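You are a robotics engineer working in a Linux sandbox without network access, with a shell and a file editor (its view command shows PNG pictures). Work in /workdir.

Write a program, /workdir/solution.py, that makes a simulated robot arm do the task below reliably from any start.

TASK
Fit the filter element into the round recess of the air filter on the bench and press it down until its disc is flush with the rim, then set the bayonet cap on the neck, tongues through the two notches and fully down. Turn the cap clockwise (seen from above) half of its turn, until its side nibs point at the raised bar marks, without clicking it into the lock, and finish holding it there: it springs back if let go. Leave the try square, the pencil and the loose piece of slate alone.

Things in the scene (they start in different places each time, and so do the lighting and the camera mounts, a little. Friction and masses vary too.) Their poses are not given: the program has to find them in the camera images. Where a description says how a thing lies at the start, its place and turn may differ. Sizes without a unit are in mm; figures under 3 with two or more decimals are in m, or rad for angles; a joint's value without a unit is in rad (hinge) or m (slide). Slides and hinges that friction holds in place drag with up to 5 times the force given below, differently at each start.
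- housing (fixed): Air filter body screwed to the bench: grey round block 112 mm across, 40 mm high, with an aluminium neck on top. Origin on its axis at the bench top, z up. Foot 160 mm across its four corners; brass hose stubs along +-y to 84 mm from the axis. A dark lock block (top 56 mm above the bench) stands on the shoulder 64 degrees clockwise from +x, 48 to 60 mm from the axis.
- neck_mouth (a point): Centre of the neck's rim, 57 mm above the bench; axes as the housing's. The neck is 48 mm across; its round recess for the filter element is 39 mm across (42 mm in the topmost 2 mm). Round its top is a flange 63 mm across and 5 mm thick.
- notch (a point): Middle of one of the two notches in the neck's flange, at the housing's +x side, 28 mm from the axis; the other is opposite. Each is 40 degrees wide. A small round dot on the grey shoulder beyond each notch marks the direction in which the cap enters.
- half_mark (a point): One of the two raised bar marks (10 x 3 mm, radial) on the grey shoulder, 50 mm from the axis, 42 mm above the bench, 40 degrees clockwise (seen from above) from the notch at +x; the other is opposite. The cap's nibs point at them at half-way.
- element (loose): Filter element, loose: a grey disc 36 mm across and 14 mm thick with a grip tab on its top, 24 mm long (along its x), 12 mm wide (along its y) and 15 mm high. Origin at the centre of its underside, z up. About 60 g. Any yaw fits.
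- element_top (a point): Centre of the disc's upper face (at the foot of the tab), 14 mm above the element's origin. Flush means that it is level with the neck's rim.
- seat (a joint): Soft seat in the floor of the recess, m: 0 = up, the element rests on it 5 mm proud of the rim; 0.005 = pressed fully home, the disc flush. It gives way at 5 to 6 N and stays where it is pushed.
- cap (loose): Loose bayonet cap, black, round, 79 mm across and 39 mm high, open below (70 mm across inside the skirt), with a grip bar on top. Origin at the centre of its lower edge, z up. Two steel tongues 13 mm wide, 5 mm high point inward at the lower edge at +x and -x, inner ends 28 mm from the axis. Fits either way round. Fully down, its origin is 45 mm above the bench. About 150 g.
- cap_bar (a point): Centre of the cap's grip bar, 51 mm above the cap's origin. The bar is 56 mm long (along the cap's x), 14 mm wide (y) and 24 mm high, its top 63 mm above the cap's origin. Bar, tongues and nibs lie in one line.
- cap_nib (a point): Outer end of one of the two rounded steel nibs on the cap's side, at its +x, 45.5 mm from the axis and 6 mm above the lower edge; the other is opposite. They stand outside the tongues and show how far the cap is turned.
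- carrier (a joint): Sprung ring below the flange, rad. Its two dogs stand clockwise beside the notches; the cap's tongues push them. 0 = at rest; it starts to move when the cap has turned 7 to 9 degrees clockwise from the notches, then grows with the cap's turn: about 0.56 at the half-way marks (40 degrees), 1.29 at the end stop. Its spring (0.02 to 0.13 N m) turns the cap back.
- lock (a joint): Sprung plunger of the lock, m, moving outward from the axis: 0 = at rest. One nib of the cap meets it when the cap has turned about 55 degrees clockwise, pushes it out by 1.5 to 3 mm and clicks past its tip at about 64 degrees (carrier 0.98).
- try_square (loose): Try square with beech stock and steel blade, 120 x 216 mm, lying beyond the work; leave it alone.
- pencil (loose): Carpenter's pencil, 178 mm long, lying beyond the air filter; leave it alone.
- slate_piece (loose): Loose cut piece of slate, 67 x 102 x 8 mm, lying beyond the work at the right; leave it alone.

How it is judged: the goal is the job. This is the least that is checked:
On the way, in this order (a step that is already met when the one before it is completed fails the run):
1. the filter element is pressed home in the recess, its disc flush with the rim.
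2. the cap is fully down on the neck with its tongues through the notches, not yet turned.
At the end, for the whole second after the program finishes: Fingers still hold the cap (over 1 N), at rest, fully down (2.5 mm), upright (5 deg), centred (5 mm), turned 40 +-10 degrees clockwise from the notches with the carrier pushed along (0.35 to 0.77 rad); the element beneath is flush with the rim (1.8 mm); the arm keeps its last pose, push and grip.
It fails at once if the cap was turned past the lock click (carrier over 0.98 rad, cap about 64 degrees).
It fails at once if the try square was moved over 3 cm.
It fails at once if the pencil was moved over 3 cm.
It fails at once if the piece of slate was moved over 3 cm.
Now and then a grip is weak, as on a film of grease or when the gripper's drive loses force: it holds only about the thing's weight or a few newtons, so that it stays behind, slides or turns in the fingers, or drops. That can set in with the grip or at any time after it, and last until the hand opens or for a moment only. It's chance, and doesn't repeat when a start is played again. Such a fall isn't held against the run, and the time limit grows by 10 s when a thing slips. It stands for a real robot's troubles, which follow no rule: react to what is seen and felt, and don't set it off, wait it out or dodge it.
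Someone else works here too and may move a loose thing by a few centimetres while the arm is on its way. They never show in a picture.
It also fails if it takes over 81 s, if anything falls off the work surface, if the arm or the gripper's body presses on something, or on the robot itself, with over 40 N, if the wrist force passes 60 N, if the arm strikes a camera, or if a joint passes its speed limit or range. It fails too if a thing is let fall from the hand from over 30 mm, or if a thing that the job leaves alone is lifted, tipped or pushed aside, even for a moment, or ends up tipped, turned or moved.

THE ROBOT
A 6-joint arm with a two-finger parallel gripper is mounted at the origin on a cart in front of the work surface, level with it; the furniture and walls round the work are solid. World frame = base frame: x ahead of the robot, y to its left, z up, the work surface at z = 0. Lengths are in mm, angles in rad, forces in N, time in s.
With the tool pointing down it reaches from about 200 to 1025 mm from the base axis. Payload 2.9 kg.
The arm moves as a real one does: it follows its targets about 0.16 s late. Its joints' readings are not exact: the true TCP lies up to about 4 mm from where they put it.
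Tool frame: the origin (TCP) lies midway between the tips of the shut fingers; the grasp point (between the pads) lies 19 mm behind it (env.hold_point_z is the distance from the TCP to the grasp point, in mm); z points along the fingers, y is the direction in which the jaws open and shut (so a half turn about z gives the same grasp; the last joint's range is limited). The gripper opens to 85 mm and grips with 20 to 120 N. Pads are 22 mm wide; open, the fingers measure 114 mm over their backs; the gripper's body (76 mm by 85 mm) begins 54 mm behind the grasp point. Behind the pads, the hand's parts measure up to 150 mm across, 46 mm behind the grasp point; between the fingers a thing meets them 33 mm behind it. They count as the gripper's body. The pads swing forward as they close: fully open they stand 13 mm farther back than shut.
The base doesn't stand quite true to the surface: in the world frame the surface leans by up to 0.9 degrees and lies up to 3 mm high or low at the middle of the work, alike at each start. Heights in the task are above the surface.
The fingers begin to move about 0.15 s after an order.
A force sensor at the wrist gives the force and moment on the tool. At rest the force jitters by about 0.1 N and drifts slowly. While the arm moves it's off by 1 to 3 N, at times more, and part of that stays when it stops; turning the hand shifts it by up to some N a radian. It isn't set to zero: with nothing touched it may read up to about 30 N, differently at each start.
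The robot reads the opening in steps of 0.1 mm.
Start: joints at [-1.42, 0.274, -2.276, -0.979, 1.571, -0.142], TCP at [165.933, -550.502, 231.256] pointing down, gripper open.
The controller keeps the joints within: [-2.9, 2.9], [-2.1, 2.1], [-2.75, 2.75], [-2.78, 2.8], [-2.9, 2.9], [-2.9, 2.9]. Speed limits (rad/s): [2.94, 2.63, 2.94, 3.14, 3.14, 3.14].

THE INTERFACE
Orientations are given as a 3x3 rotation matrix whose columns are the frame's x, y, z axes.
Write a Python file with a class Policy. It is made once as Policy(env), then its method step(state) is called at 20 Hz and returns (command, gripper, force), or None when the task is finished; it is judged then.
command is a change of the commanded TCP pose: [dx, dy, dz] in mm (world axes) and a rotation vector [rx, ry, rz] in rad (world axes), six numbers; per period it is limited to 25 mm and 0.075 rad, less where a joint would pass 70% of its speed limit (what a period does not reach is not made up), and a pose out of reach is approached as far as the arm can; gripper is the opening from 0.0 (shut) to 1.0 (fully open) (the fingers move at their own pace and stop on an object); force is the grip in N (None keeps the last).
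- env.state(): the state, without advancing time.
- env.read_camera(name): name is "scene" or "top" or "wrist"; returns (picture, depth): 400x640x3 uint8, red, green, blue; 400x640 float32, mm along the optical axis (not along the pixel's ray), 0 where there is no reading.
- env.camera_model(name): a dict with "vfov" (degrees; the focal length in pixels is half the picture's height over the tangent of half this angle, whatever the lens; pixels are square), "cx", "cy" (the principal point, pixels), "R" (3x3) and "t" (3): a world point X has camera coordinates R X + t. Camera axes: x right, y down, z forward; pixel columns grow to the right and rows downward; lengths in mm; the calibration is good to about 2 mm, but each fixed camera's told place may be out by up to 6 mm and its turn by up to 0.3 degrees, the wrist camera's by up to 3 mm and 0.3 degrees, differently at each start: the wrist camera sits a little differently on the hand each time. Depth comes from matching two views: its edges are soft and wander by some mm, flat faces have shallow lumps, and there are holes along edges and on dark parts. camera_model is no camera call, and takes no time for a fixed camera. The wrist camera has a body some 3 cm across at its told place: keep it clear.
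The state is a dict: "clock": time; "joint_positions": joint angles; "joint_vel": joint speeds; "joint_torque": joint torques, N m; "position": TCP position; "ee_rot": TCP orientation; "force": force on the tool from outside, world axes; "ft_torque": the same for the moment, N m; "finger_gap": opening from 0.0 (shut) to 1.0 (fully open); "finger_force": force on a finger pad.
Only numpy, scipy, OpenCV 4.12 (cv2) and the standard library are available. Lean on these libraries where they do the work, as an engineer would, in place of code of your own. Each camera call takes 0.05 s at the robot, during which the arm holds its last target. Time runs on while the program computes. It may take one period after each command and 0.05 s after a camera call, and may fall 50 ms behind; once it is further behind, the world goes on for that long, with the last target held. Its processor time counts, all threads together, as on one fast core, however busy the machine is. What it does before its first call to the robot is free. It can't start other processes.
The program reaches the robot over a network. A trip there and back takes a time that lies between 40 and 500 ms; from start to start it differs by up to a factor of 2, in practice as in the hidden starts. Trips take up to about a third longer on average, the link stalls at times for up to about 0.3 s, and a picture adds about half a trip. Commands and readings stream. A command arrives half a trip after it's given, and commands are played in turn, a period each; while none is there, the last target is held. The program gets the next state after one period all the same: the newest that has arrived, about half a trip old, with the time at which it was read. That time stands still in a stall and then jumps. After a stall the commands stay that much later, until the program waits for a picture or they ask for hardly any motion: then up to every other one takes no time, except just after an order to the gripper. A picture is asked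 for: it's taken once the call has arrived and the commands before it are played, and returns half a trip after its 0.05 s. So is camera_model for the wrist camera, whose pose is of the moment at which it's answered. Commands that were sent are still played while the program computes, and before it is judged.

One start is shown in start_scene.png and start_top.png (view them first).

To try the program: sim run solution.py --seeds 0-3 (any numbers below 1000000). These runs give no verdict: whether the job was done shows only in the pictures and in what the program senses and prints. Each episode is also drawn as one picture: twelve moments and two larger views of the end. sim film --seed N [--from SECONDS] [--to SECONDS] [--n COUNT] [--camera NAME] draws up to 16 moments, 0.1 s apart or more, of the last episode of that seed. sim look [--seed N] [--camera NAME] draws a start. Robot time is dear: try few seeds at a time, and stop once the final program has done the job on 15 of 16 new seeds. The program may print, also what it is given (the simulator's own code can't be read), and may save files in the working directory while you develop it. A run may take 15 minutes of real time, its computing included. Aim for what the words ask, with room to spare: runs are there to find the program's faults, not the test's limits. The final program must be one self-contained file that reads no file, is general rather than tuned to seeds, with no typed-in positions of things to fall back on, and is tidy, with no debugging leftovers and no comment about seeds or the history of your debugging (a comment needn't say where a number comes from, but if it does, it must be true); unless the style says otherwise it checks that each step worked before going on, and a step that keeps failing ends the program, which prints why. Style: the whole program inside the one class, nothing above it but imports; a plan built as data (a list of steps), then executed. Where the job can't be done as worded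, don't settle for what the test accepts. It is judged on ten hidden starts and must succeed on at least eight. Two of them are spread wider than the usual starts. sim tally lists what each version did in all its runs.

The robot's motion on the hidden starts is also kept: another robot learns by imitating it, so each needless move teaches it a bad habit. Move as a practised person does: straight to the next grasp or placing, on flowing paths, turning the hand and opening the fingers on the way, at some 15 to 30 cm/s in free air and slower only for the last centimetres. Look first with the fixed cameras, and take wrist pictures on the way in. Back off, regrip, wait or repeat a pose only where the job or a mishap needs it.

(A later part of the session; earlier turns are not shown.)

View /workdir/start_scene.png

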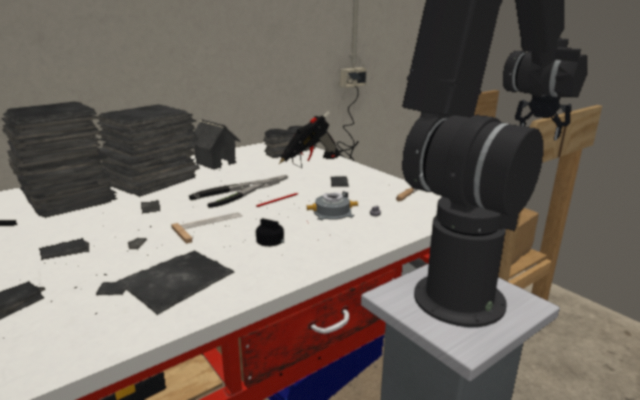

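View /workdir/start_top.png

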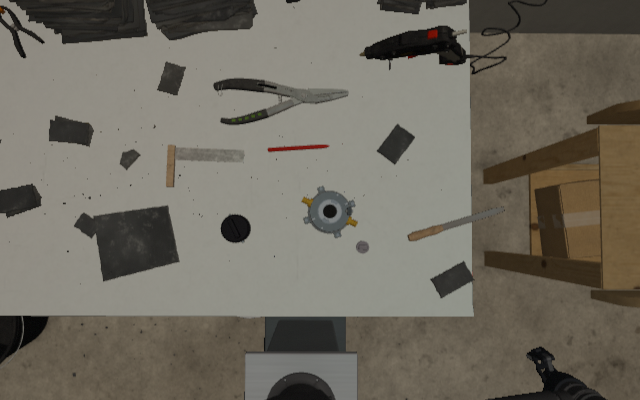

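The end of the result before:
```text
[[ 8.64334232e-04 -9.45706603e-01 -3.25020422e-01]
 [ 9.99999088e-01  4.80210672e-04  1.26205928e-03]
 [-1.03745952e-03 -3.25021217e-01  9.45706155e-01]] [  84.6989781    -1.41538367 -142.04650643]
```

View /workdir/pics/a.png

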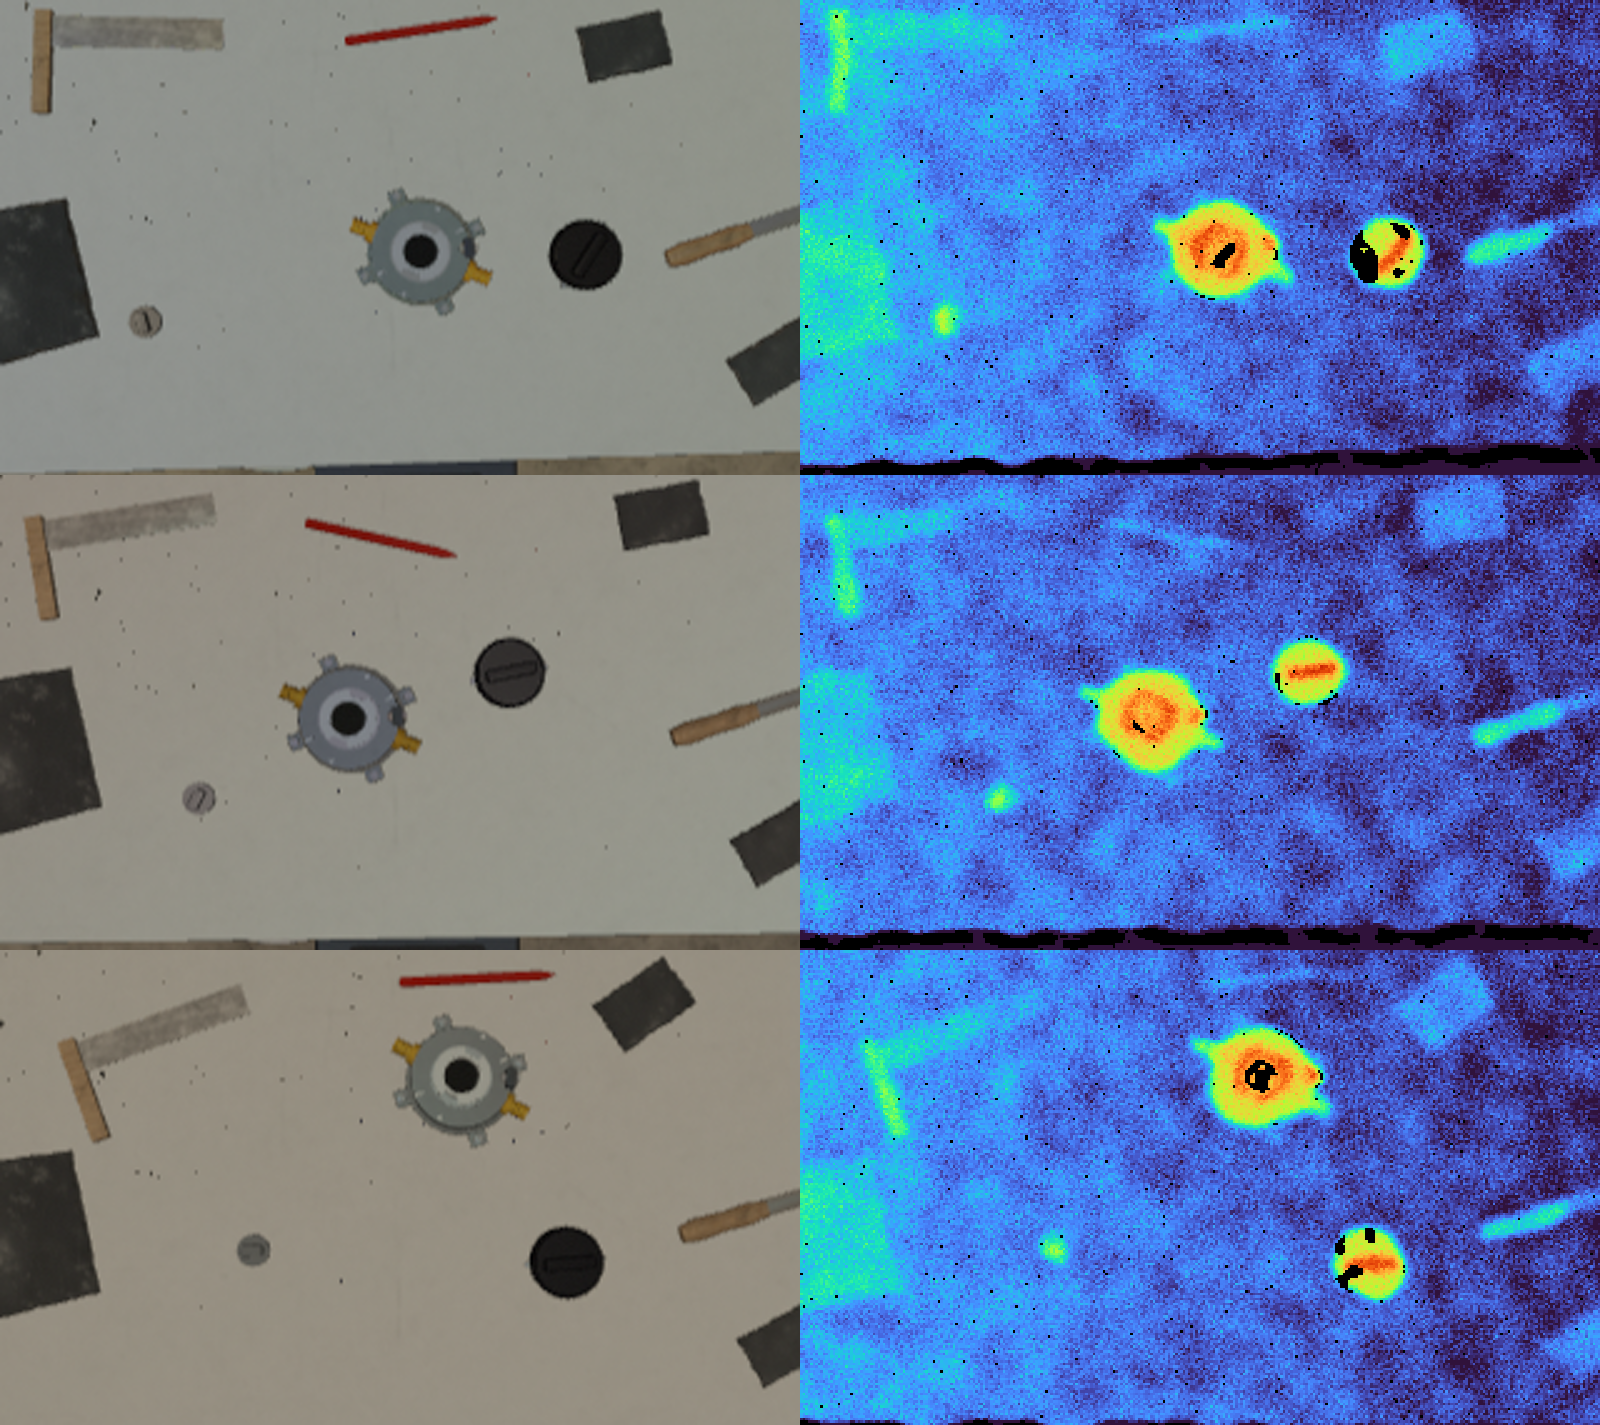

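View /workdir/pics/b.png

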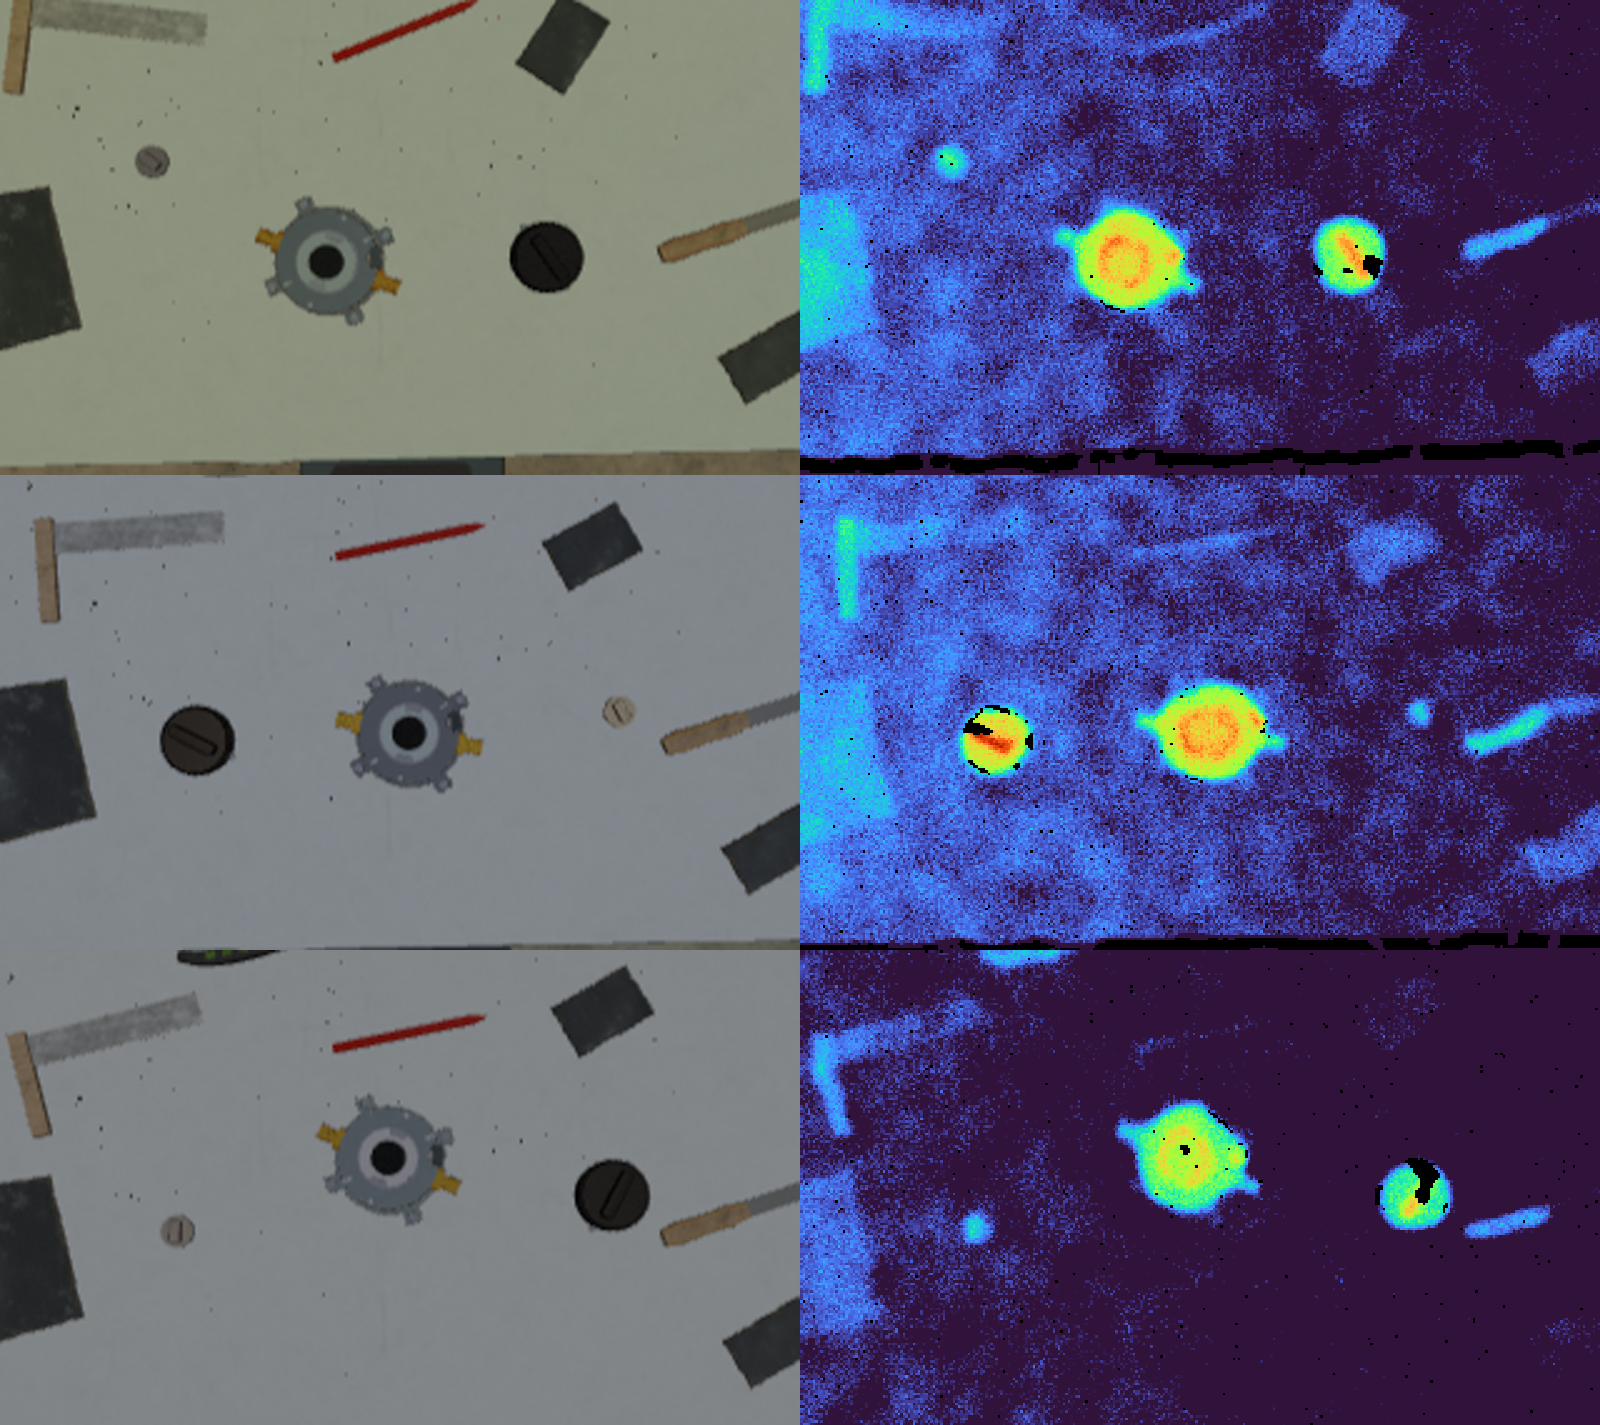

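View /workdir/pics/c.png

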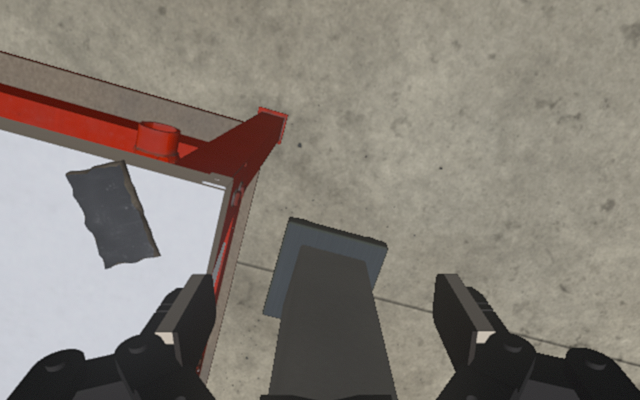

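```bash
cd /workdir; cat > v2.py <<'E'
import pickle, numpy as np, cv2
for k in range(6):
    d=pickle.load(open(f'd/p{k}.pkl','rb'))
    im,dp,m=d['top']
    f=200/np.tan(np.radians(m['vfov']/2))
    v,u=np.mgrid[:400,:640]
    P=(np.dstack([(u-m['cx'])/f*dp,(v-m['cy'])/f*dp,dp])-m['t'])@m['R']
    ok=(dp>0)&(abs(P[...,2])<30)&(P[...,0]>280)&(P[...,0]<800)&(abs(P[...,1])<450)
    Q=P[ok]; A=np.c_[Q[:,0]-500,Q[:,1],np.ones(len(Q))]; w=np.ones(len(Q),bool)
    for i in range(5):
        c=np.linalg.lstsq(A[w],Q[w,2],rcond=None)[0]; r=Q[:,2]-A@c; w=abs(r)<2*r[w].std()
    print(c,r[w].std())
    if k==0:
        h=P[...,2]
        hh=cv2.applyColorMap(np.clip((h+50)*.8,0,255).astype(np.uint8),cv2.COLORMAP_TURBO); hh[dp==0]=0
        cv2.imwrite('pics/a.png',cv2.resize(hh,None,fx=2,fy=2))
        for (uu,vv) in [(490,176),(560,150),(620,130),(620,280),(560,270),(490,258),(470,315),(300,315),(100,200),(430,230)]: print(uu,vv,P[vv,uu].round())
E
python3 v2.py
```

View /workdir/pics/a.png

```text
[0.00236349 0.01848822 1.27715435] 2.9667944139492803
490 176 [ 734. -809. -861.]
560 150 [ 741. -821. -203.]
620 130 [ 752. -869.   47.]
620 280 [ 342. -827.   75.]
560 270 [ 487.  -51. 1400.]
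490 258 [ 356. -788. -853.]
470 315 [ 102. -682. -842.]
300 315 [ 487.  -51. 1400.]
100 200 [605. 606.  10.]
430 230 [ 490. -338.   21.]
[-0.00319282  0.01181397  0.19730108] 2.9902358793699126
[-0.00149294  0.01691917  0.82239079] 2.8714339782293195
[ 1.84016344e-04  1.85434134e-02 -7.22645445e+00] 2.8661729555949536
[ 1.84183152e-04  1.60579485e-02 -4.63870305e+00] 2.9974866097055832
[-2.08039154e-03  1.79423886e-02 -1.47665803e+01] 3.007142031037424
```

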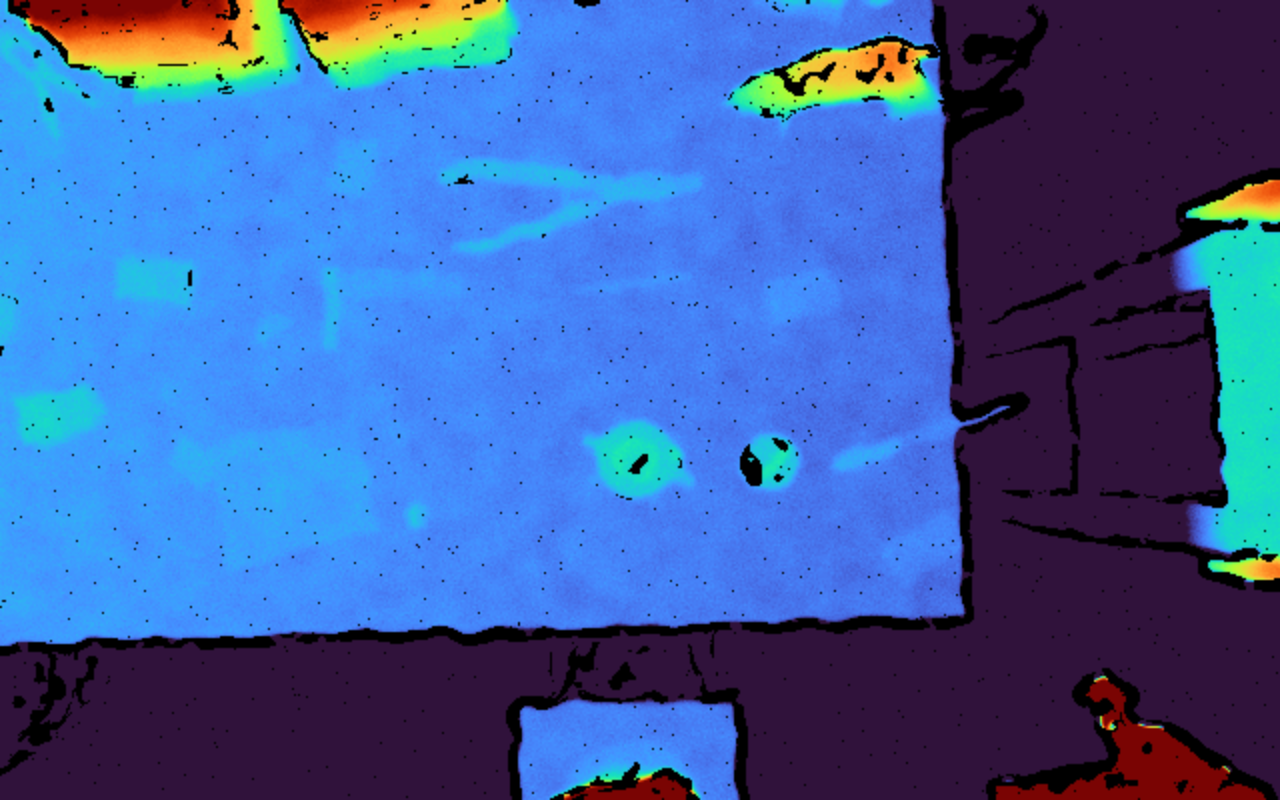

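```bash
cd /workdir; cat > base.py <<'E'
import numpy as np, cv2, pickle, os
from scipy.spatial.transform import Rotation
class Base:
    def __init__(s, env):
        s.env=env; s.st=env.state(); s.pos=s.st['position'].copy()
        R=s.st['ee_rot']; s.yaw=np.arctan2(R[1,0],R[0,0]); s.grip=1.0; s.force=40
        s.log=[]; s.pics=[]
        s.run=s.main()
    def step(s,st):
        s.st=st; s.log.append((dict(st),s.pos.copy(),s.yaw,s.grip))
        c=next(s.run,None)
        if c is None:
            k=len(os.listdir('/workdir/d')); pickle.dump((s.log,s.pics),open(f'/workdir/d/r{k}.pkl','wb')); print('saved',k); return None
        return c,s.grip,s.force
    def to(s,p,yaw):
        c=np.r_[p-s.pos,0,0,yaw-s.yaw]; s.pos=np.array(p,float); s.yaw=yaw; return c
    def move(s,p,yaw=None,v=250):
        p0=s.pos.copy(); y0=s.yaw; yaw=y0 if yaw is None else yaw; p=np.array(p,float)
        n=int(max(np.linalg.norm(p-p0)/v*1.5,abs(yaw-y0)/1.2*1.5,.4)/.05)+1
        for i in range(1,n+1):
            u=i/n; u=u*u*(3-2*u); yield s.to(p0+(p-p0)*u,y0+(yaw-y0)*u)
    def wait(s,t):
        for i in range(int(t/.05)): yield np.zeros(6)
    def snap(s,tag):
        yield from s.wait(.4)
        im,dp=s.env.read_camera('wrist'); st=s.env.state(); m=s.env.camera_model('wrist')
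        s.pics.append((tag,im,dp,m,st)); return im,dp,m
    def cloud(s,dp,m):
        f=200/np.tan(np.radians(m['vfov']/2)); v,u=np.mgrid[:400,:640]
        return (np.dstack([(u-m['cx'])/f*dp,(v-m['cy'])/f*dp,dp])-m['t'])@m['R']
    def survey(s,im,dp,m):
        P=s.cloud(dp,m)
        ok=(dp>0)&(abs(P[...,2])<40)&(P[...,0]>280)&(P[...,0]<800)&(abs(P[...,1])<450)
        Q=P[ok][::5]; A=np.c_[Q[:,:2],np.ones(len(Q))]; w=np.ones(len(Q),bool)
        for i in range(5):
            c=np.linalg.lstsq(A[w],Q[w,2],rcond=None)[0]; r=Q[:,2]-A@c; w=abs(r)<2*r[w].std()
        h=(P[...,2]-P[...,:2]@c[:2]-c[2]).astype(np.float32); valid=(dp>0)
        px=np.median(dp[ok])*np.tan(np.radians(m['vfov']/2))/200
        h[~valid]=np.where(im.max(2)[~valid]<60,40,0); h=cv2.medianBlur(np.clip(h,-30,90),3)
        out={}
        for name,tiers,R in [('housing',[(56,40),(31,55)],75),('cap',[(40,41),(14,55)],55),('element',[(18,14),(10,27)],36)]:
            n=int(R/px); r=np.hypot(*np.mgrid[-n:n+1,-n:n+1])*px; T=np.zeros(r.shape,np.float32)
            for a,b in tiers: T[r<a]=b
            T=cv2.GaussianBlur(T,(0,0),1.5)
            e=cv2.matchTemplate(cv2.copyMakeBorder(h,n,n,n,n,cv2.BORDER_REPLICATE),T,cv2.TM_SQDIFF)/(T**2).sum()
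            v,u=np.unravel_index(e.argmin(),e.shape)
            f=200/np.tan(np.radians(m['vfov']/2)); d=np.array([(u-m['cx'])/f,(v-m['cy'])/f,1])@m['R']; o=-m['R'].T@m['t']
            p=o+d*(tiers[0][1]-o[2])/d[2]; p[2]=p[1]*c[1]
            e2=e.copy(); cv2.circle(e2,(int(u),int(v)),n,9,-1)
            print(name,p.round(),e.min(),e2.min()); out[name]=p
        return out
E
cat > t.py <<'E'
from base import *
for k in range(6):
    d=pickle.load(open(f'd/p{k}.pkl','rb')); Base.survey(Base.__new__(Base),*d['top'])
E
python3 t.py
cat base.py > probe2.py; cat >> probe2.py <<'E'
class Policy(Base):
    def main(s):
        im,dp=s.env.read_camera('top'); m=s.env.camera_model('top'); s.pics.append(('top',im,dp,m,s.st))
        o=s.survey(im,dp,m)
        s.grip=.5
        for n,zs,yaws in [('element',[110,75],[0,.8]),('housing',[150,115],[-.3,-.3]),('cap',[140,105],[0,.8])]:
            for z,y in zip(zs,yaws):
                yield from s.move(o[n]+[0,0,z],y)
                yield from s.snap(n)
            yield from s.move(s.pos+[0,0,30])
E
sim run probe2.py --seeds 0-2
```

```text
housing [502. -23.  -0.] 0.08080223 0.2989468
cap [ 491. -206.   -4.] 0.05517811 0.23857124
element [432. 294.   5.] 0.15855384 0.42295137
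housing [505.  54.   1.] 0.065022066 0.32686886
cap [ 555. -123.   -1.] 0.043714702 0.26246098
element [416. 227.   3.] 0.14689465 0.36643833
housing [654. -56.  -1.] 0.097901836 0.29651558
cap [ 449. -173.   -3.] 0.04540443 0.25787047
element [463. 176.   3.] 0.08158901 0.43625447
housing [477.  73.   1.] 0.067928 0.2965643
cap [ 475. -167.   -3.] 0.045960214 0.26573431
element [590. 273.   5.] 0.09001527 0.3952879
housing [500. -15.  -0.] 0.0746907 0.32678702
cap [493. 226.   4.] 0.04197553 0.27747098
element [ 518. -250.   -4.] 0.20027015 0.387699
housing [570.   5.   0.] 0.103135854 0.33903465
cap [ 521. -239.   -4.] 0.043620978 0.2666623
element [501. 245.   4.] 0.08675729 0.36788207
seed 0: ran (16.96 s, 0.05 s of it while the program computed)
  peaks (forces smoothed over 0.04 s; joint_speed as a share of its limit): {'wrist_N': 1.0, 'joint_speed': 0.35}
  printed:
    housing [654. -56.  -1.] 0.097901836 0.29651558
    cap [ 449. -173.   -3.] 0.04540443 0.25787047
    element [463. 176.   3.] 0.08158901 0.43625447
    saved 7
seed 1: ran (17.5 s, 0.12 s of it while the program computed)
  peaks (forces smoothed over 0.04 s; joint_speed as a share of its limit): {'wrist_N': 1.02, 'joint_speed': 0.35}
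  printed:
    housing [477.  73.   1.] 0.067928 0.2965643
    cap [ 475. -167.   -3.] 0.045960214 0.26573431
    element [590. 273.   5.] 0.09001527 0.3952879
    saved 8
seed 2: ran (17.27 s)
  peaks (forces smoothed over 0.04 s; joint_speed as a share of its limit): {'wrist_N': 1.25, 'joint_speed': 0.35}; upsets: ['element was moved 19 mm at 4.8 s']
  printed:
    housing [502. -23.  -0.] 0.08080223 0.2989468
    cap [ 491. -206.   -4.] 0.05517811 0.23857124
    element [432. 294.   5.] 0.15855384 0.42295137
    saved 6
seed 0 drawn, picture: /workdir/pics/film_9_0.png
seed 1 drawn, picture: /workdir/pics/film_9_1.png
seed 2 drawn, picture: /workdir/pics/film_9_2.png
3 run
```

```bash
cd /workdir; cat > v3.py <<'E'
import pickle, numpy as np, cv2, sys
from base import Base
for k in sys.argv[1:]:
    log,pics=pickle.load(open(f'd/r{k}.pkl','rb'))
    rows=[]
    for tag,im,dp,m,st in pics[1:]:
        P=Base.cloud(None,dp,m); h=P[...,2]
        hh=cv2.applyColorMap(np.clip((h+10)*3,0,255).astype(np.uint8),cv2.COLORMAP_TURBO); hh[dp==0]=0
        rows.append(np.hstack([im[...,::-1],hh]))
    cv2.imwrite(f'pics/w{k}.png',np.vstack(rows[1::2]))
E
python3 v3.py 6 7 8
```

View /workdir/pics/w6.png

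View /workdir/pics/w7.png

View /workdir/pics/w8.png

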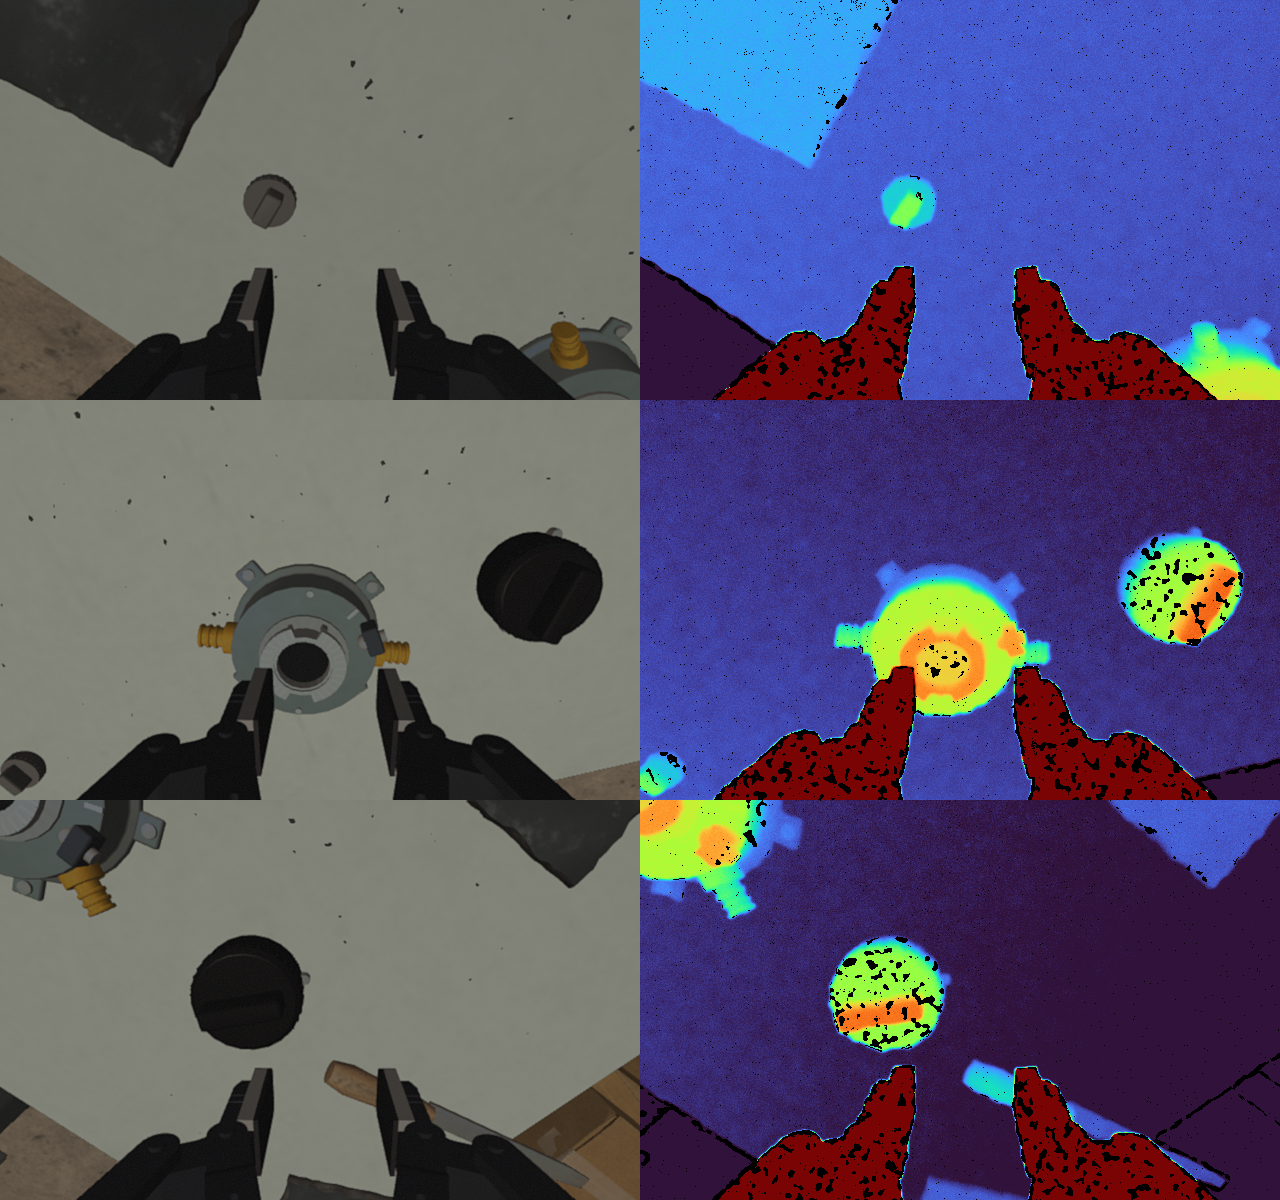

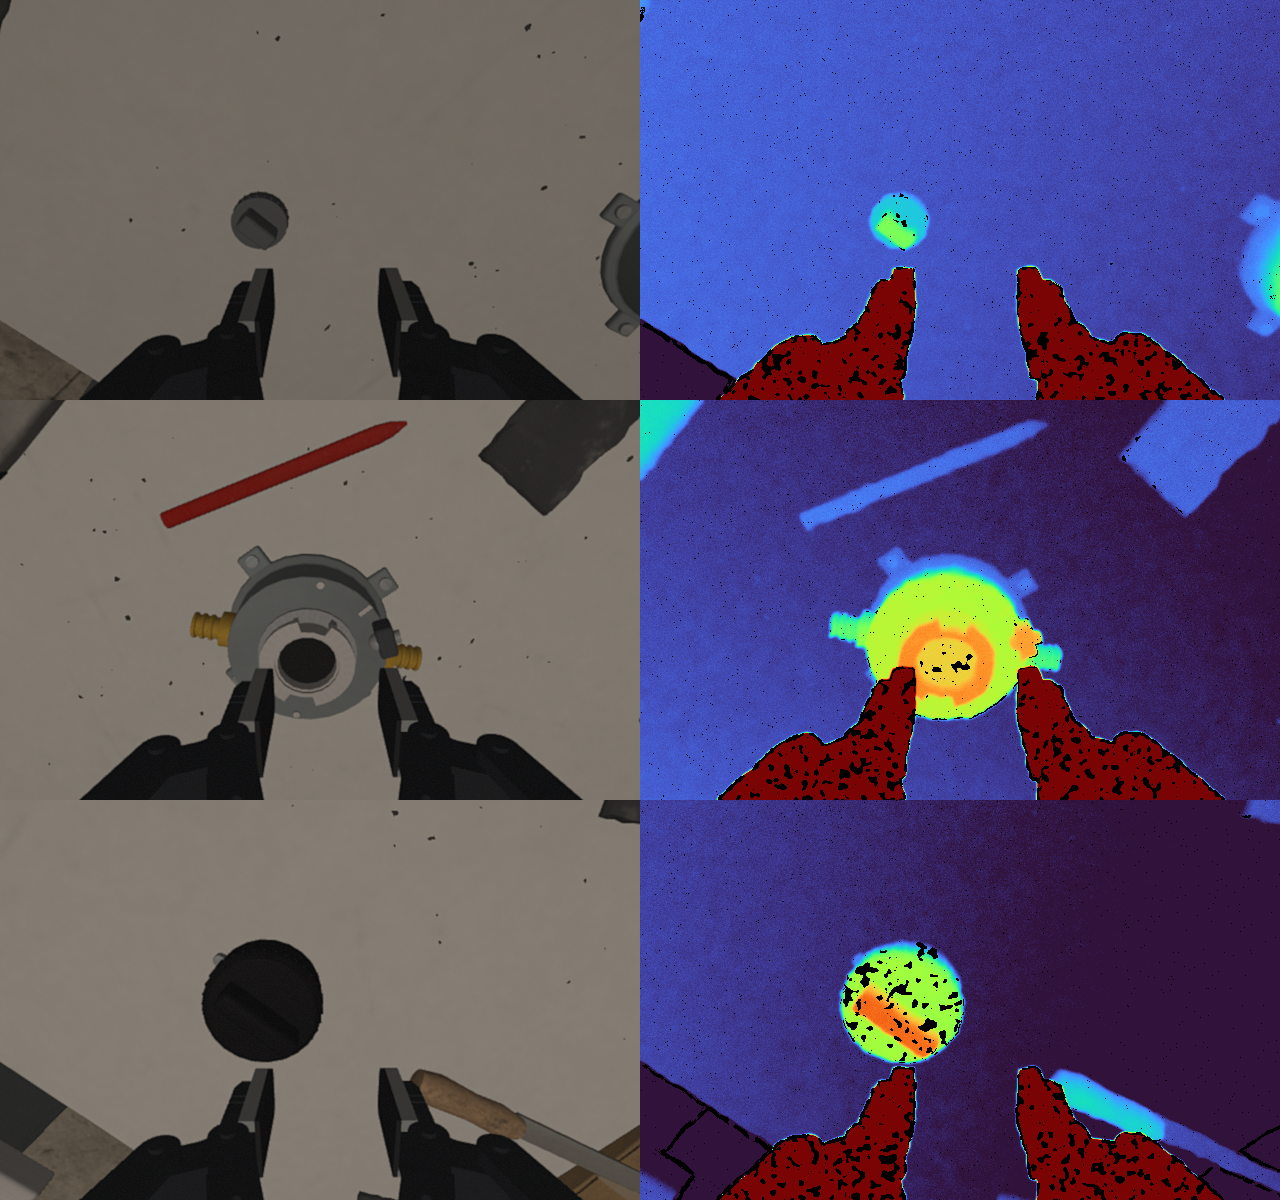

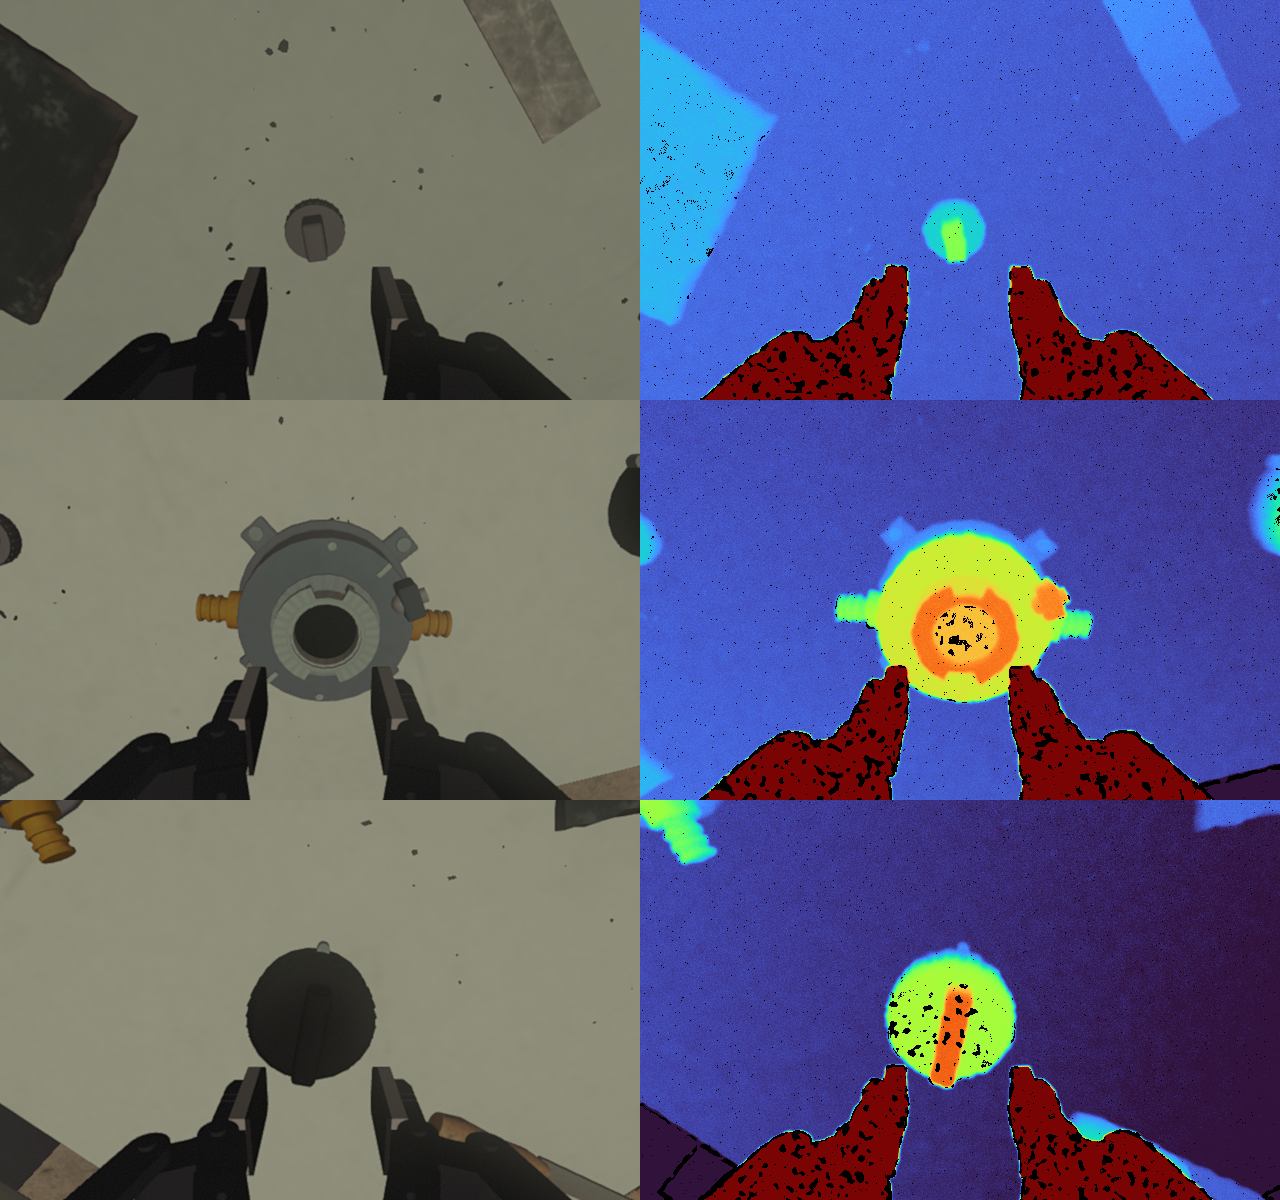

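```bash
cd /workdir; cat > t.py <<'E'
import pickle, numpy as np
np.set_printoptions(precision=2,suppress=True,linewidth=200)
for k in (6,8):
    log,pics=pickle.load(open(f'd/r{k}.pkl','rb'))
    for tag,im,dp,m,st in pics[1:]:
        R=st['ee_rot'];print(tag,round(st['clock'],2),st['position'],R[:,2],np.arctan2(R[1,0],R[0,0]).round(3),(R.T@(-m['R'].T@m['t']-st['position'])),st['finger_gap'],st['force'])
    for st,p,y,g in log[:130:3]:
        R=st['ee_rot'];print(round(st['clock'],3),p,st['position'],round(y,3),np.arctan2(R[1,0],R[0,0]).round(3),st['force'],round(st['finger_gap'],3))
E
python3 t.py
```

```text
element 6.01 [470.28 261.73 159.89] [-0.06  0.   -1.  ] -0.0 [  84.69   -1.42 -142.04] 0.500152224824356 [ -0.4   -2.9  -11.13]
element 7.62 [470.65 262.51 124.79] [-0.04 -0.04 -1.  ] 0.799 [  84.63   -1.45 -142.04] 0.500152224824356 [ -0.56  -2.89 -11.37]
housing 10.64 [540.6  -54.46 195.33] [-0.05  0.02 -1.  ] -0.299 [  84.7    -1.42 -142.05] 0.500152224824356 [ -0.35  -2.87 -11.55]
housing 11.65 [541.02 -54.55 158.76] [-0.06  0.02 -1.  ] -0.299 [  84.63   -1.31 -141.97] 0.500152224824356 [ -0.43  -2.96 -11.51]
cap 13.82 [ 529.67 -237.94  181.11] [-0.06  0.   -1.  ] -0.0 [  84.74   -1.4  -141.98] 0.500152224824356 [  0.12  -2.82 -11.63]
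cap 15.43 [ 529.78 -238.94  145.72] [-0.04 -0.04 -1.  ] 0.799 [  84.82   -1.56 -142.04] 0.500152224824356 [ -0.11  -2.43 -11.21]
0.0 [ 165.89 -550.14  230.79] [ 165.89 -550.14  230.79] -1.278 -1.278 [ -0.32  -2.83 -11.48] 1.0
0.242 [ 166.49 -548.22  230.53] [ 165.88 -550.14  230.78] -1.275 -1.278 [ -0.23  -2.85 -11.46] 1.0
0.392 [ 168.26 -542.61  229.76] [ 165.87 -550.1   230.76] -1.267 -1.278 [ -0.25  -3.17 -11.13] 0.844
0.542 [ 171.12 -533.53  228.52] [ 166.57 -545.68  229.14] -1.253 -1.275 [  0.14  -3.4  -11.24] 0.589
0.692 [ 175.02 -521.18  226.83] [ 169.72 -536.18  228.35] -1.234 -1.259 [  0.18  -2.42 -11.78] 0.5
0.842 [ 179.87 -505.8   224.73] [ 173.97 -524.61  227.67] -1.211 -1.24 [ -0.06  -3.11 -11.26] 0.5
0.992 [ 185.61 -487.6   222.24] [ 178.8  -509.84  225.7 ] -1.183 -1.217 [  0.    -2.64 -10.54] 0.5
1.133 [ 192.17 -466.79  219.4 ] [ 184.03 -493.29  223.4 ] -1.152 -1.192 [ -0.17  -4.32 -10.3 ] 0.5
1.292 [ 199.49 -443.59  216.23] [ 190.76 -472.07  220.54] -1.117 -1.159 [  0.53  -4.9  -11.23] 0.5
1.442 [ 207.49 -418.21  212.76] [ 197.88 -449.52  217.5 ] -1.078 -1.125 [ -0.44  -2.77 -12.82] 0.5
1.583 [ 216.1  -390.89  209.03] [ 205.23 -426.19  214.34] -1.037 -1.09 [ -0.47  -1.54 -11.58] 0.5
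1.742 [ 225.27 -361.83  205.06] [ 214.11 -397.97  210.53] -0.993 -1.048 [ -0.78  -4.01 -11.84] 0.5
1.883 [ 234.91 -331.24  200.88] [ 222.6  -371.04  206.91] -0.947 -1.007 [ -0.03  -3.18 -10.13] 0.5
2.042 [ 244.97 -299.36  196.52] [ 232.61 -339.2   202.55] -0.898 -0.956 [ -0.39  -3.63 -10.8 ] 0.5
2.192 [ 255.37 -266.39  192.02] [ 245.46 -311.06  201.18] -0.848 -0.902 [ -0.73  -1.3  -11.55] 0.5
2.333 [ 266.04 -232.55  187.39] [ 262.34 -288.78  205.89] -0.797 -0.856 [  0.41  -2.42 -12.37] 0.5
2.492 [ 276.91 -198.05  182.68] [ 280.98 -260.61  210.14] -0.745 -0.802 [ -0.99  -3.14 -11.49] 0.5
2.642 [ 287.93 -163.13  177.91] [ 297.93 -231.36  212.68] -0.692 -0.75 [ -0.59  -3.67 -12.25] 0.5
2.783 [ 299.01 -127.98  173.11] [ 313.28 -202.09  214.14] -0.639 -0.7 [ -0.46  -1.83 -13.86] 0.5
2.942 [310.09 -92.84 168.3 ] [ 329.47 -167.91  214.47] -0.586 -0.644 [ -0.38  -2.39 -11.57] 0.5
3.083 [321.11 -57.91 163.53] [ 342.96 -136.46  214.07] -0.533 -0.594 [  0.16  -2.47 -11.88] 0.5
3.242 [331.98 -23.42 158.82] [ 356.02 -100.36  213.02] -0.481 -0.538 [  0.2   -4.6  -12.05] 0.5
3.392 [342.65  10.42 154.2 ] [367.73 -65.9  209.15] -0.43 -0.485 [ -0.47  -3.3  -10.11] 0.5
3.533 [353.05  43.39 149.69] [375.34 -32.94 202.84] -0.38 -0.436 [  2.13  -2.03 -10.63] 0.5
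3.692 [363.11  75.28 145.33] [383.4    2.54 196.26] -0.331 -0.383 [ -0.78  -3.94 -10.48] 0.5
3.842 [372.75 105.86 141.15] [394.09  34.2  192.43] -0.285 -0.334 [-1.12 -2.73 -9.73] 0.5
3.992 [381.92 134.92 137.18] [403.79  64.79 188.35] -0.241 -0.287 [  0.73  -1.36 -11.6 ] 0.5
4.142 [390.53 162.25 133.45] [413.1   93.97 184.49] -0.2 -0.243 [ -1.53  -2.66 -11.45] 0.5
4.292 [398.53 187.62 129.98] [421.96 121.52 180.89] -0.161 -0.201 [  0.28  -1.91 -11.91] 0.5
4.442 [405.85 210.82 126.81] [430.37 147.25 177.68] -0.126 -0.161 [ -0.14  -2.82 -11.57] 0.5
4.592 [412.41 231.63 123.97] [438.9  171.08 175.51] -0.095 -0.125 [ -0.11  -2.63 -11.42] 0.5
4.733 [418.15 249.83 121.48] [447.   192.11 172.59] -0.067 -0.099 [ 1.06 -3.28 -9.81] 0.5
4.892 [423.   265.22 119.38] [454.84 212.69 167.91] -0.044 -0.071 [ -0.08  -3.56 -11.34] 0.5
5.033 [426.9  277.56 117.69] [459.62 228.06 164.76] -0.025 -0.049 [ -1.19  -2.6  -12.8 ] 0.5
5.183 [429.76 286.64 116.45] [463.96 241.46 162.84] -0.011 -0.03 [ -0.31  -3.2  -12.5 ] 0.5
5.342 [431.53 292.25 115.69] [467.39 252.07 161.37] -0.003 -0.014 [ -0.46  -2.52 -11.73] 0.5
5.492 [432.14 294.17 115.42] [469.4  258.54 160.4 ] 0.0 -0.005 [ -0.8   -2.41 -11.56] 0.5
5.642 [432.14 294.17 115.42] [470.28 261.4  159.98] 0.0 -0.001 [ -0.27  -2.29 -11.44] 0.5
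5.783 [432.14 294.17 115.42] [470.29 261.73 159.91] 0.0 -0.0 [ -0.38  -2.74 -11.1 ] 0.5
6.1 [432.14 294.17 115.19] [470.27 261.73 159.89] 0.005 -0.0 [ -0.29  -2.81 -11.21] 0.5
6.242 [432.14 294.17 112.1 ] [470.25 261.73 159.8 ] 0.076 -0.0 [ -0.3   -3.22 -11.15] 0.5
6.4 [432.14 294.17 106.35] [468.79 262.24 156.3 ] 0.207 0.056 [ -1.18  -3.24 -12.14] 0.5
6.55 [432.14 294.17  99.17] [469.12 263.55 151.68] 0.371 0.17 [  0.73  -2.77 -11.88] 0.5
6.7 [432.14 294.17  91.79] [470.44 263.94 145.59] 0.54 0.324 [  0.41  -1.8  -12.71] 0.5
element 6.38 [596.36 267.59 120.3 ] [-0.01 -0.   -1.  ] -0.0 [  84.7    -1.42 -142.04] 0.500152224824356 [ 1.08 -6.69 -3.53]
element 8.02 [597.96 268.8   85.99] [-0. -0. -1.] 0.8 [  84.71   -1.39 -142.12] 0.500152224824356 [ 1.29 -6.43 -2.96]
housing 10.45 [484.27  68.73 156.46] [-0.01  0.   -1.  ] -0.298 [  84.76   -1.29 -142.09] 0.500152224824356 [ 1.73 -6.82 -3.08]
housing 11.48 [484.65  68.42 123.33] [-0.  0. -1.] -0.3 [  84.71   -1.42 -142.07] 0.500152224824356 [ 1.71 -7.21 -3.29]
cap 13.97 [ 482.27 -171.8   142.46] [-0.01  0.   -1.  ] -0.0 [  84.75   -1.37 -142.  ] 0.500152224824356 [ 1.34 -6.43 -3.85]
cap 15.64 [ 482.3  -173.    107.08] [-0.01 -0.01 -1.  ] 0.799 [  84.68   -1.47 -142.05] 0.500152224824356 [ 0.98 -6.6  -3.65]
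0.0 [ 165.88 -550.14  230.79] [ 165.88 -550.14  230.79] -1.278 -1.278 [ 1.13 -7.73 -3.44] 1.0
0.383 [ 166.78 -548.4   230.54] [ 165.88 -550.13  230.79] -1.275 -1.278 [ 1.17 -7.65 -3.54] 1.0
0.533 [ 169.4  -543.31  229.83] [ 165.88 -550.14  230.79] -1.267 -1.278 [ 1.   -7.56 -3.47] 0.87
0.683 [ 173.65 -535.05  228.67] [ 167.2  -547.12  229.54] -1.255 -1.275 [ 1.15 -7.47 -4.12] 0.619
0.833 [ 179.43 -523.82  227.09] [ 171.42 -538.57  228.49] -1.237 -1.263 [ 0.53 -7.7  -3.34] 0.5
0.983 [ 186.65 -509.81  225.12] [ 177.27 -528.28  227.99] -1.215 -1.245 [ 1.59 -8.03 -3.25] 0.5
1.133 [ 195.19 -493.21  222.78] [ 184.21 -515.17  226.3 ] -1.19 -1.224 [ 0.27 -7.39 -3.82] 0.5
1.283 [ 204.98 -474.2   220.11] [ 192.34 -499.38  224.02] -1.16 -1.199 [ 1.6  -7.08 -2.91] 0.5
1.433 [ 215.91 -452.98  217.12] [ 201.71 -481.23  221.51] -1.127 -1.171 [ 3.54 -6.2  -4.99] 0.5
1.583 [ 227.88 -429.73  213.85] [ 212.26 -460.81  218.67] -1.091 -1.139 [ 0.82 -6.24 -4.75] 0.5
1.733 [ 240.79 -404.65  210.32] [ 223.37 -439.28  215.66] -1.052 -1.105 [ 0.88 -7.   -4.12] 0.5
1.883 [ 254.55 -377.93  206.56] [ 235.79 -415.39  212.31] -1.011 -1.064 [ 0.48 -6.42 -1.57] 0.5
2.033 [ 269.06 -349.75  202.6 ] [ 249.17 -389.19  208.58] -0.967 -1.02 [ 1.13 -6.7  -3.51] 0.5
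2.183 [ 284.22 -320.31  198.46] [ 263.32 -361.65  204.79] -0.921 -0.978 [ 2.61 -6.3  -3.92] 0.5
2.333 [ 299.94 -289.79  194.16] [ 278.14 -332.76  200.79] -0.874 -0.933 [ 1.56 -7.58 -2.79] 0.5
2.475 [ 316.11 -258.38  189.75] [ 292.73 -304.54  197.36] -0.825 -0.889 [ 1.44 -7.52 -4.2 ] 0.5
2.633 [ 332.64 -226.28  185.23] [ 310.08 -272.56  195.82] -0.775 -0.838 [ 1.75 -7.1  -2.31] 0.5
2.783 [ 349.43 -193.67  180.64] [ 327.76 -241.55  192.78] -0.724 -0.789 [ 1.2  -6.71 -1.12] 0.5
2.933 [ 366.38 -160.75  176.01] [ 348.14 -211.73  191.15] -0.673 -0.738 [ 0.52 -7.34 -1.86] 0.5
3.083 [ 383.4  -127.7   171.36] [ 367.22 -180.15  188.31] -0.622 -0.687 [ 0.98 -7.57 -4.9 ] 0.5
3.233 [400.38 -94.71 166.72] [ 383.82 -146.82  183.35] -0.571 -0.636 [ 2.52 -6.77 -5.27] 0.5
3.375 [417.24 -61.98 162.12] [ 395.88 -113.63  176.59] -0.52 -0.587 [ 0.77 -7.85 -4.69] 0.5
3.533 [433.87 -29.69 157.58] [412.81 -79.07 171.44] -0.47 -0.533 [-2.3  -7.24 -4.08] 0.5
3.683 [450.17   1.97 153.12] [429.72 -47.12 167.2 ] -0.42 -0.483 [ 0.68 -7.21 -5.67] 0.5
3.833 [466.04  32.81 148.79] [446.44 -15.63 163.34] -0.373 -0.433 [ 1.18 -6.86 -4.21] 0.5
3.983 [481.4   62.63 144.59] [463.77  15.09 160.49] -0.326 -0.384 [ 0.48 -6.18 -4.22] 0.5
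4.133 [496.14  91.26 140.56] [479.27  45.22 156.31] -0.282 -0.337 [ 1.89 -6.28 -3.1 ] 0.5
4.283 [510.16 118.49 136.73] [494.3   74.26 152.37] -0.24 -0.292 [ 1.91 -6.53 -3.91] 0.5
4.433 [523.37 144.14 133.13] [508.66 102.02 148.6 ] -0.2 -0.249 [ 1.62 -7.33 -2.63] 0.5
4.583 [535.66 168.01 129.77] [522.26 128.32 145.04] -0.163 -0.208 [ 2.05 -7.94 -2.18] 0.5
4.733 [546.95 189.93 126.68] [535.   152.95 141.71] -0.129 -0.169 [ 2.36 -6.72 -2.07] 0.5
4.883 [557.13 209.7  123.9 ] [546.77 175.73 138.64] -0.098 -0.134 [ 1.7  -7.37 -3.23] 0.5
5.033 [566.1  227.13 121.45] [557.46 196.43 135.57] -0.071 -0.102 [ 0.67 -7.48 -2.39] 0.5
5.183 [573.77 242.02 119.36] [568.55 214.89 130.93] -0.048 -0.078 [ 1.75 -6.84 -2.39] 0.5
5.333 [580.04 254.2  117.64] [577.48 230.7  126.46] -0.029 -0.056 [ 0.68 -7.3  -3.56] 0.5
5.483 [584.81 263.46 116.34] [584.33 243.95 123.83] -0.014 -0.039 [ 1.47 -6.49 -3.4 ] 0.5
5.633 [587.98 269.63 115.47] [589.86 254.74 122.37] -0.005 -0.025 [ 1.98 -5.96 -3.26] 0.5
5.783 [589.47 272.51 115.07] [593.73 262.21 121.23] -0.0 -0.011 [ 1.78 -6.55 -3.97] 0.5
5.933 [589.57 272.71 115.04] [595.91 266.44 120.57] 0.0 -0.004 [ 1.41 -6.42 -3.6 ] 0.5
6.083 [589.57 272.71 115.04] [596.43 267.59 120.38] 0.0 -0.001 [ 1.58 -6.91 -3.26] 0.5
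6.233 [589.57 272.71 115.04] [596.38 267.59 120.31] 0.0 -0.001 [ 1.31 -6.67 -3.56] 0.5
6.583 [589.57 272.71 113.1 ] [596.42 267.61 120.33] 0.044 0.0 [ 0.97 -6.78 -3.39] 0.5
6.733 [589.57 272.71 108.1 ] [596.6  267.66 119.28] 0.159 0.029 [ 1.2  -7.98 -2.46] 0.5
6.883 [589.57 272.71 101.26] [595.88 267.74 114.5 ] 0.315 0.119 [ 1.94 -6.65 -3.71] 0.5
```

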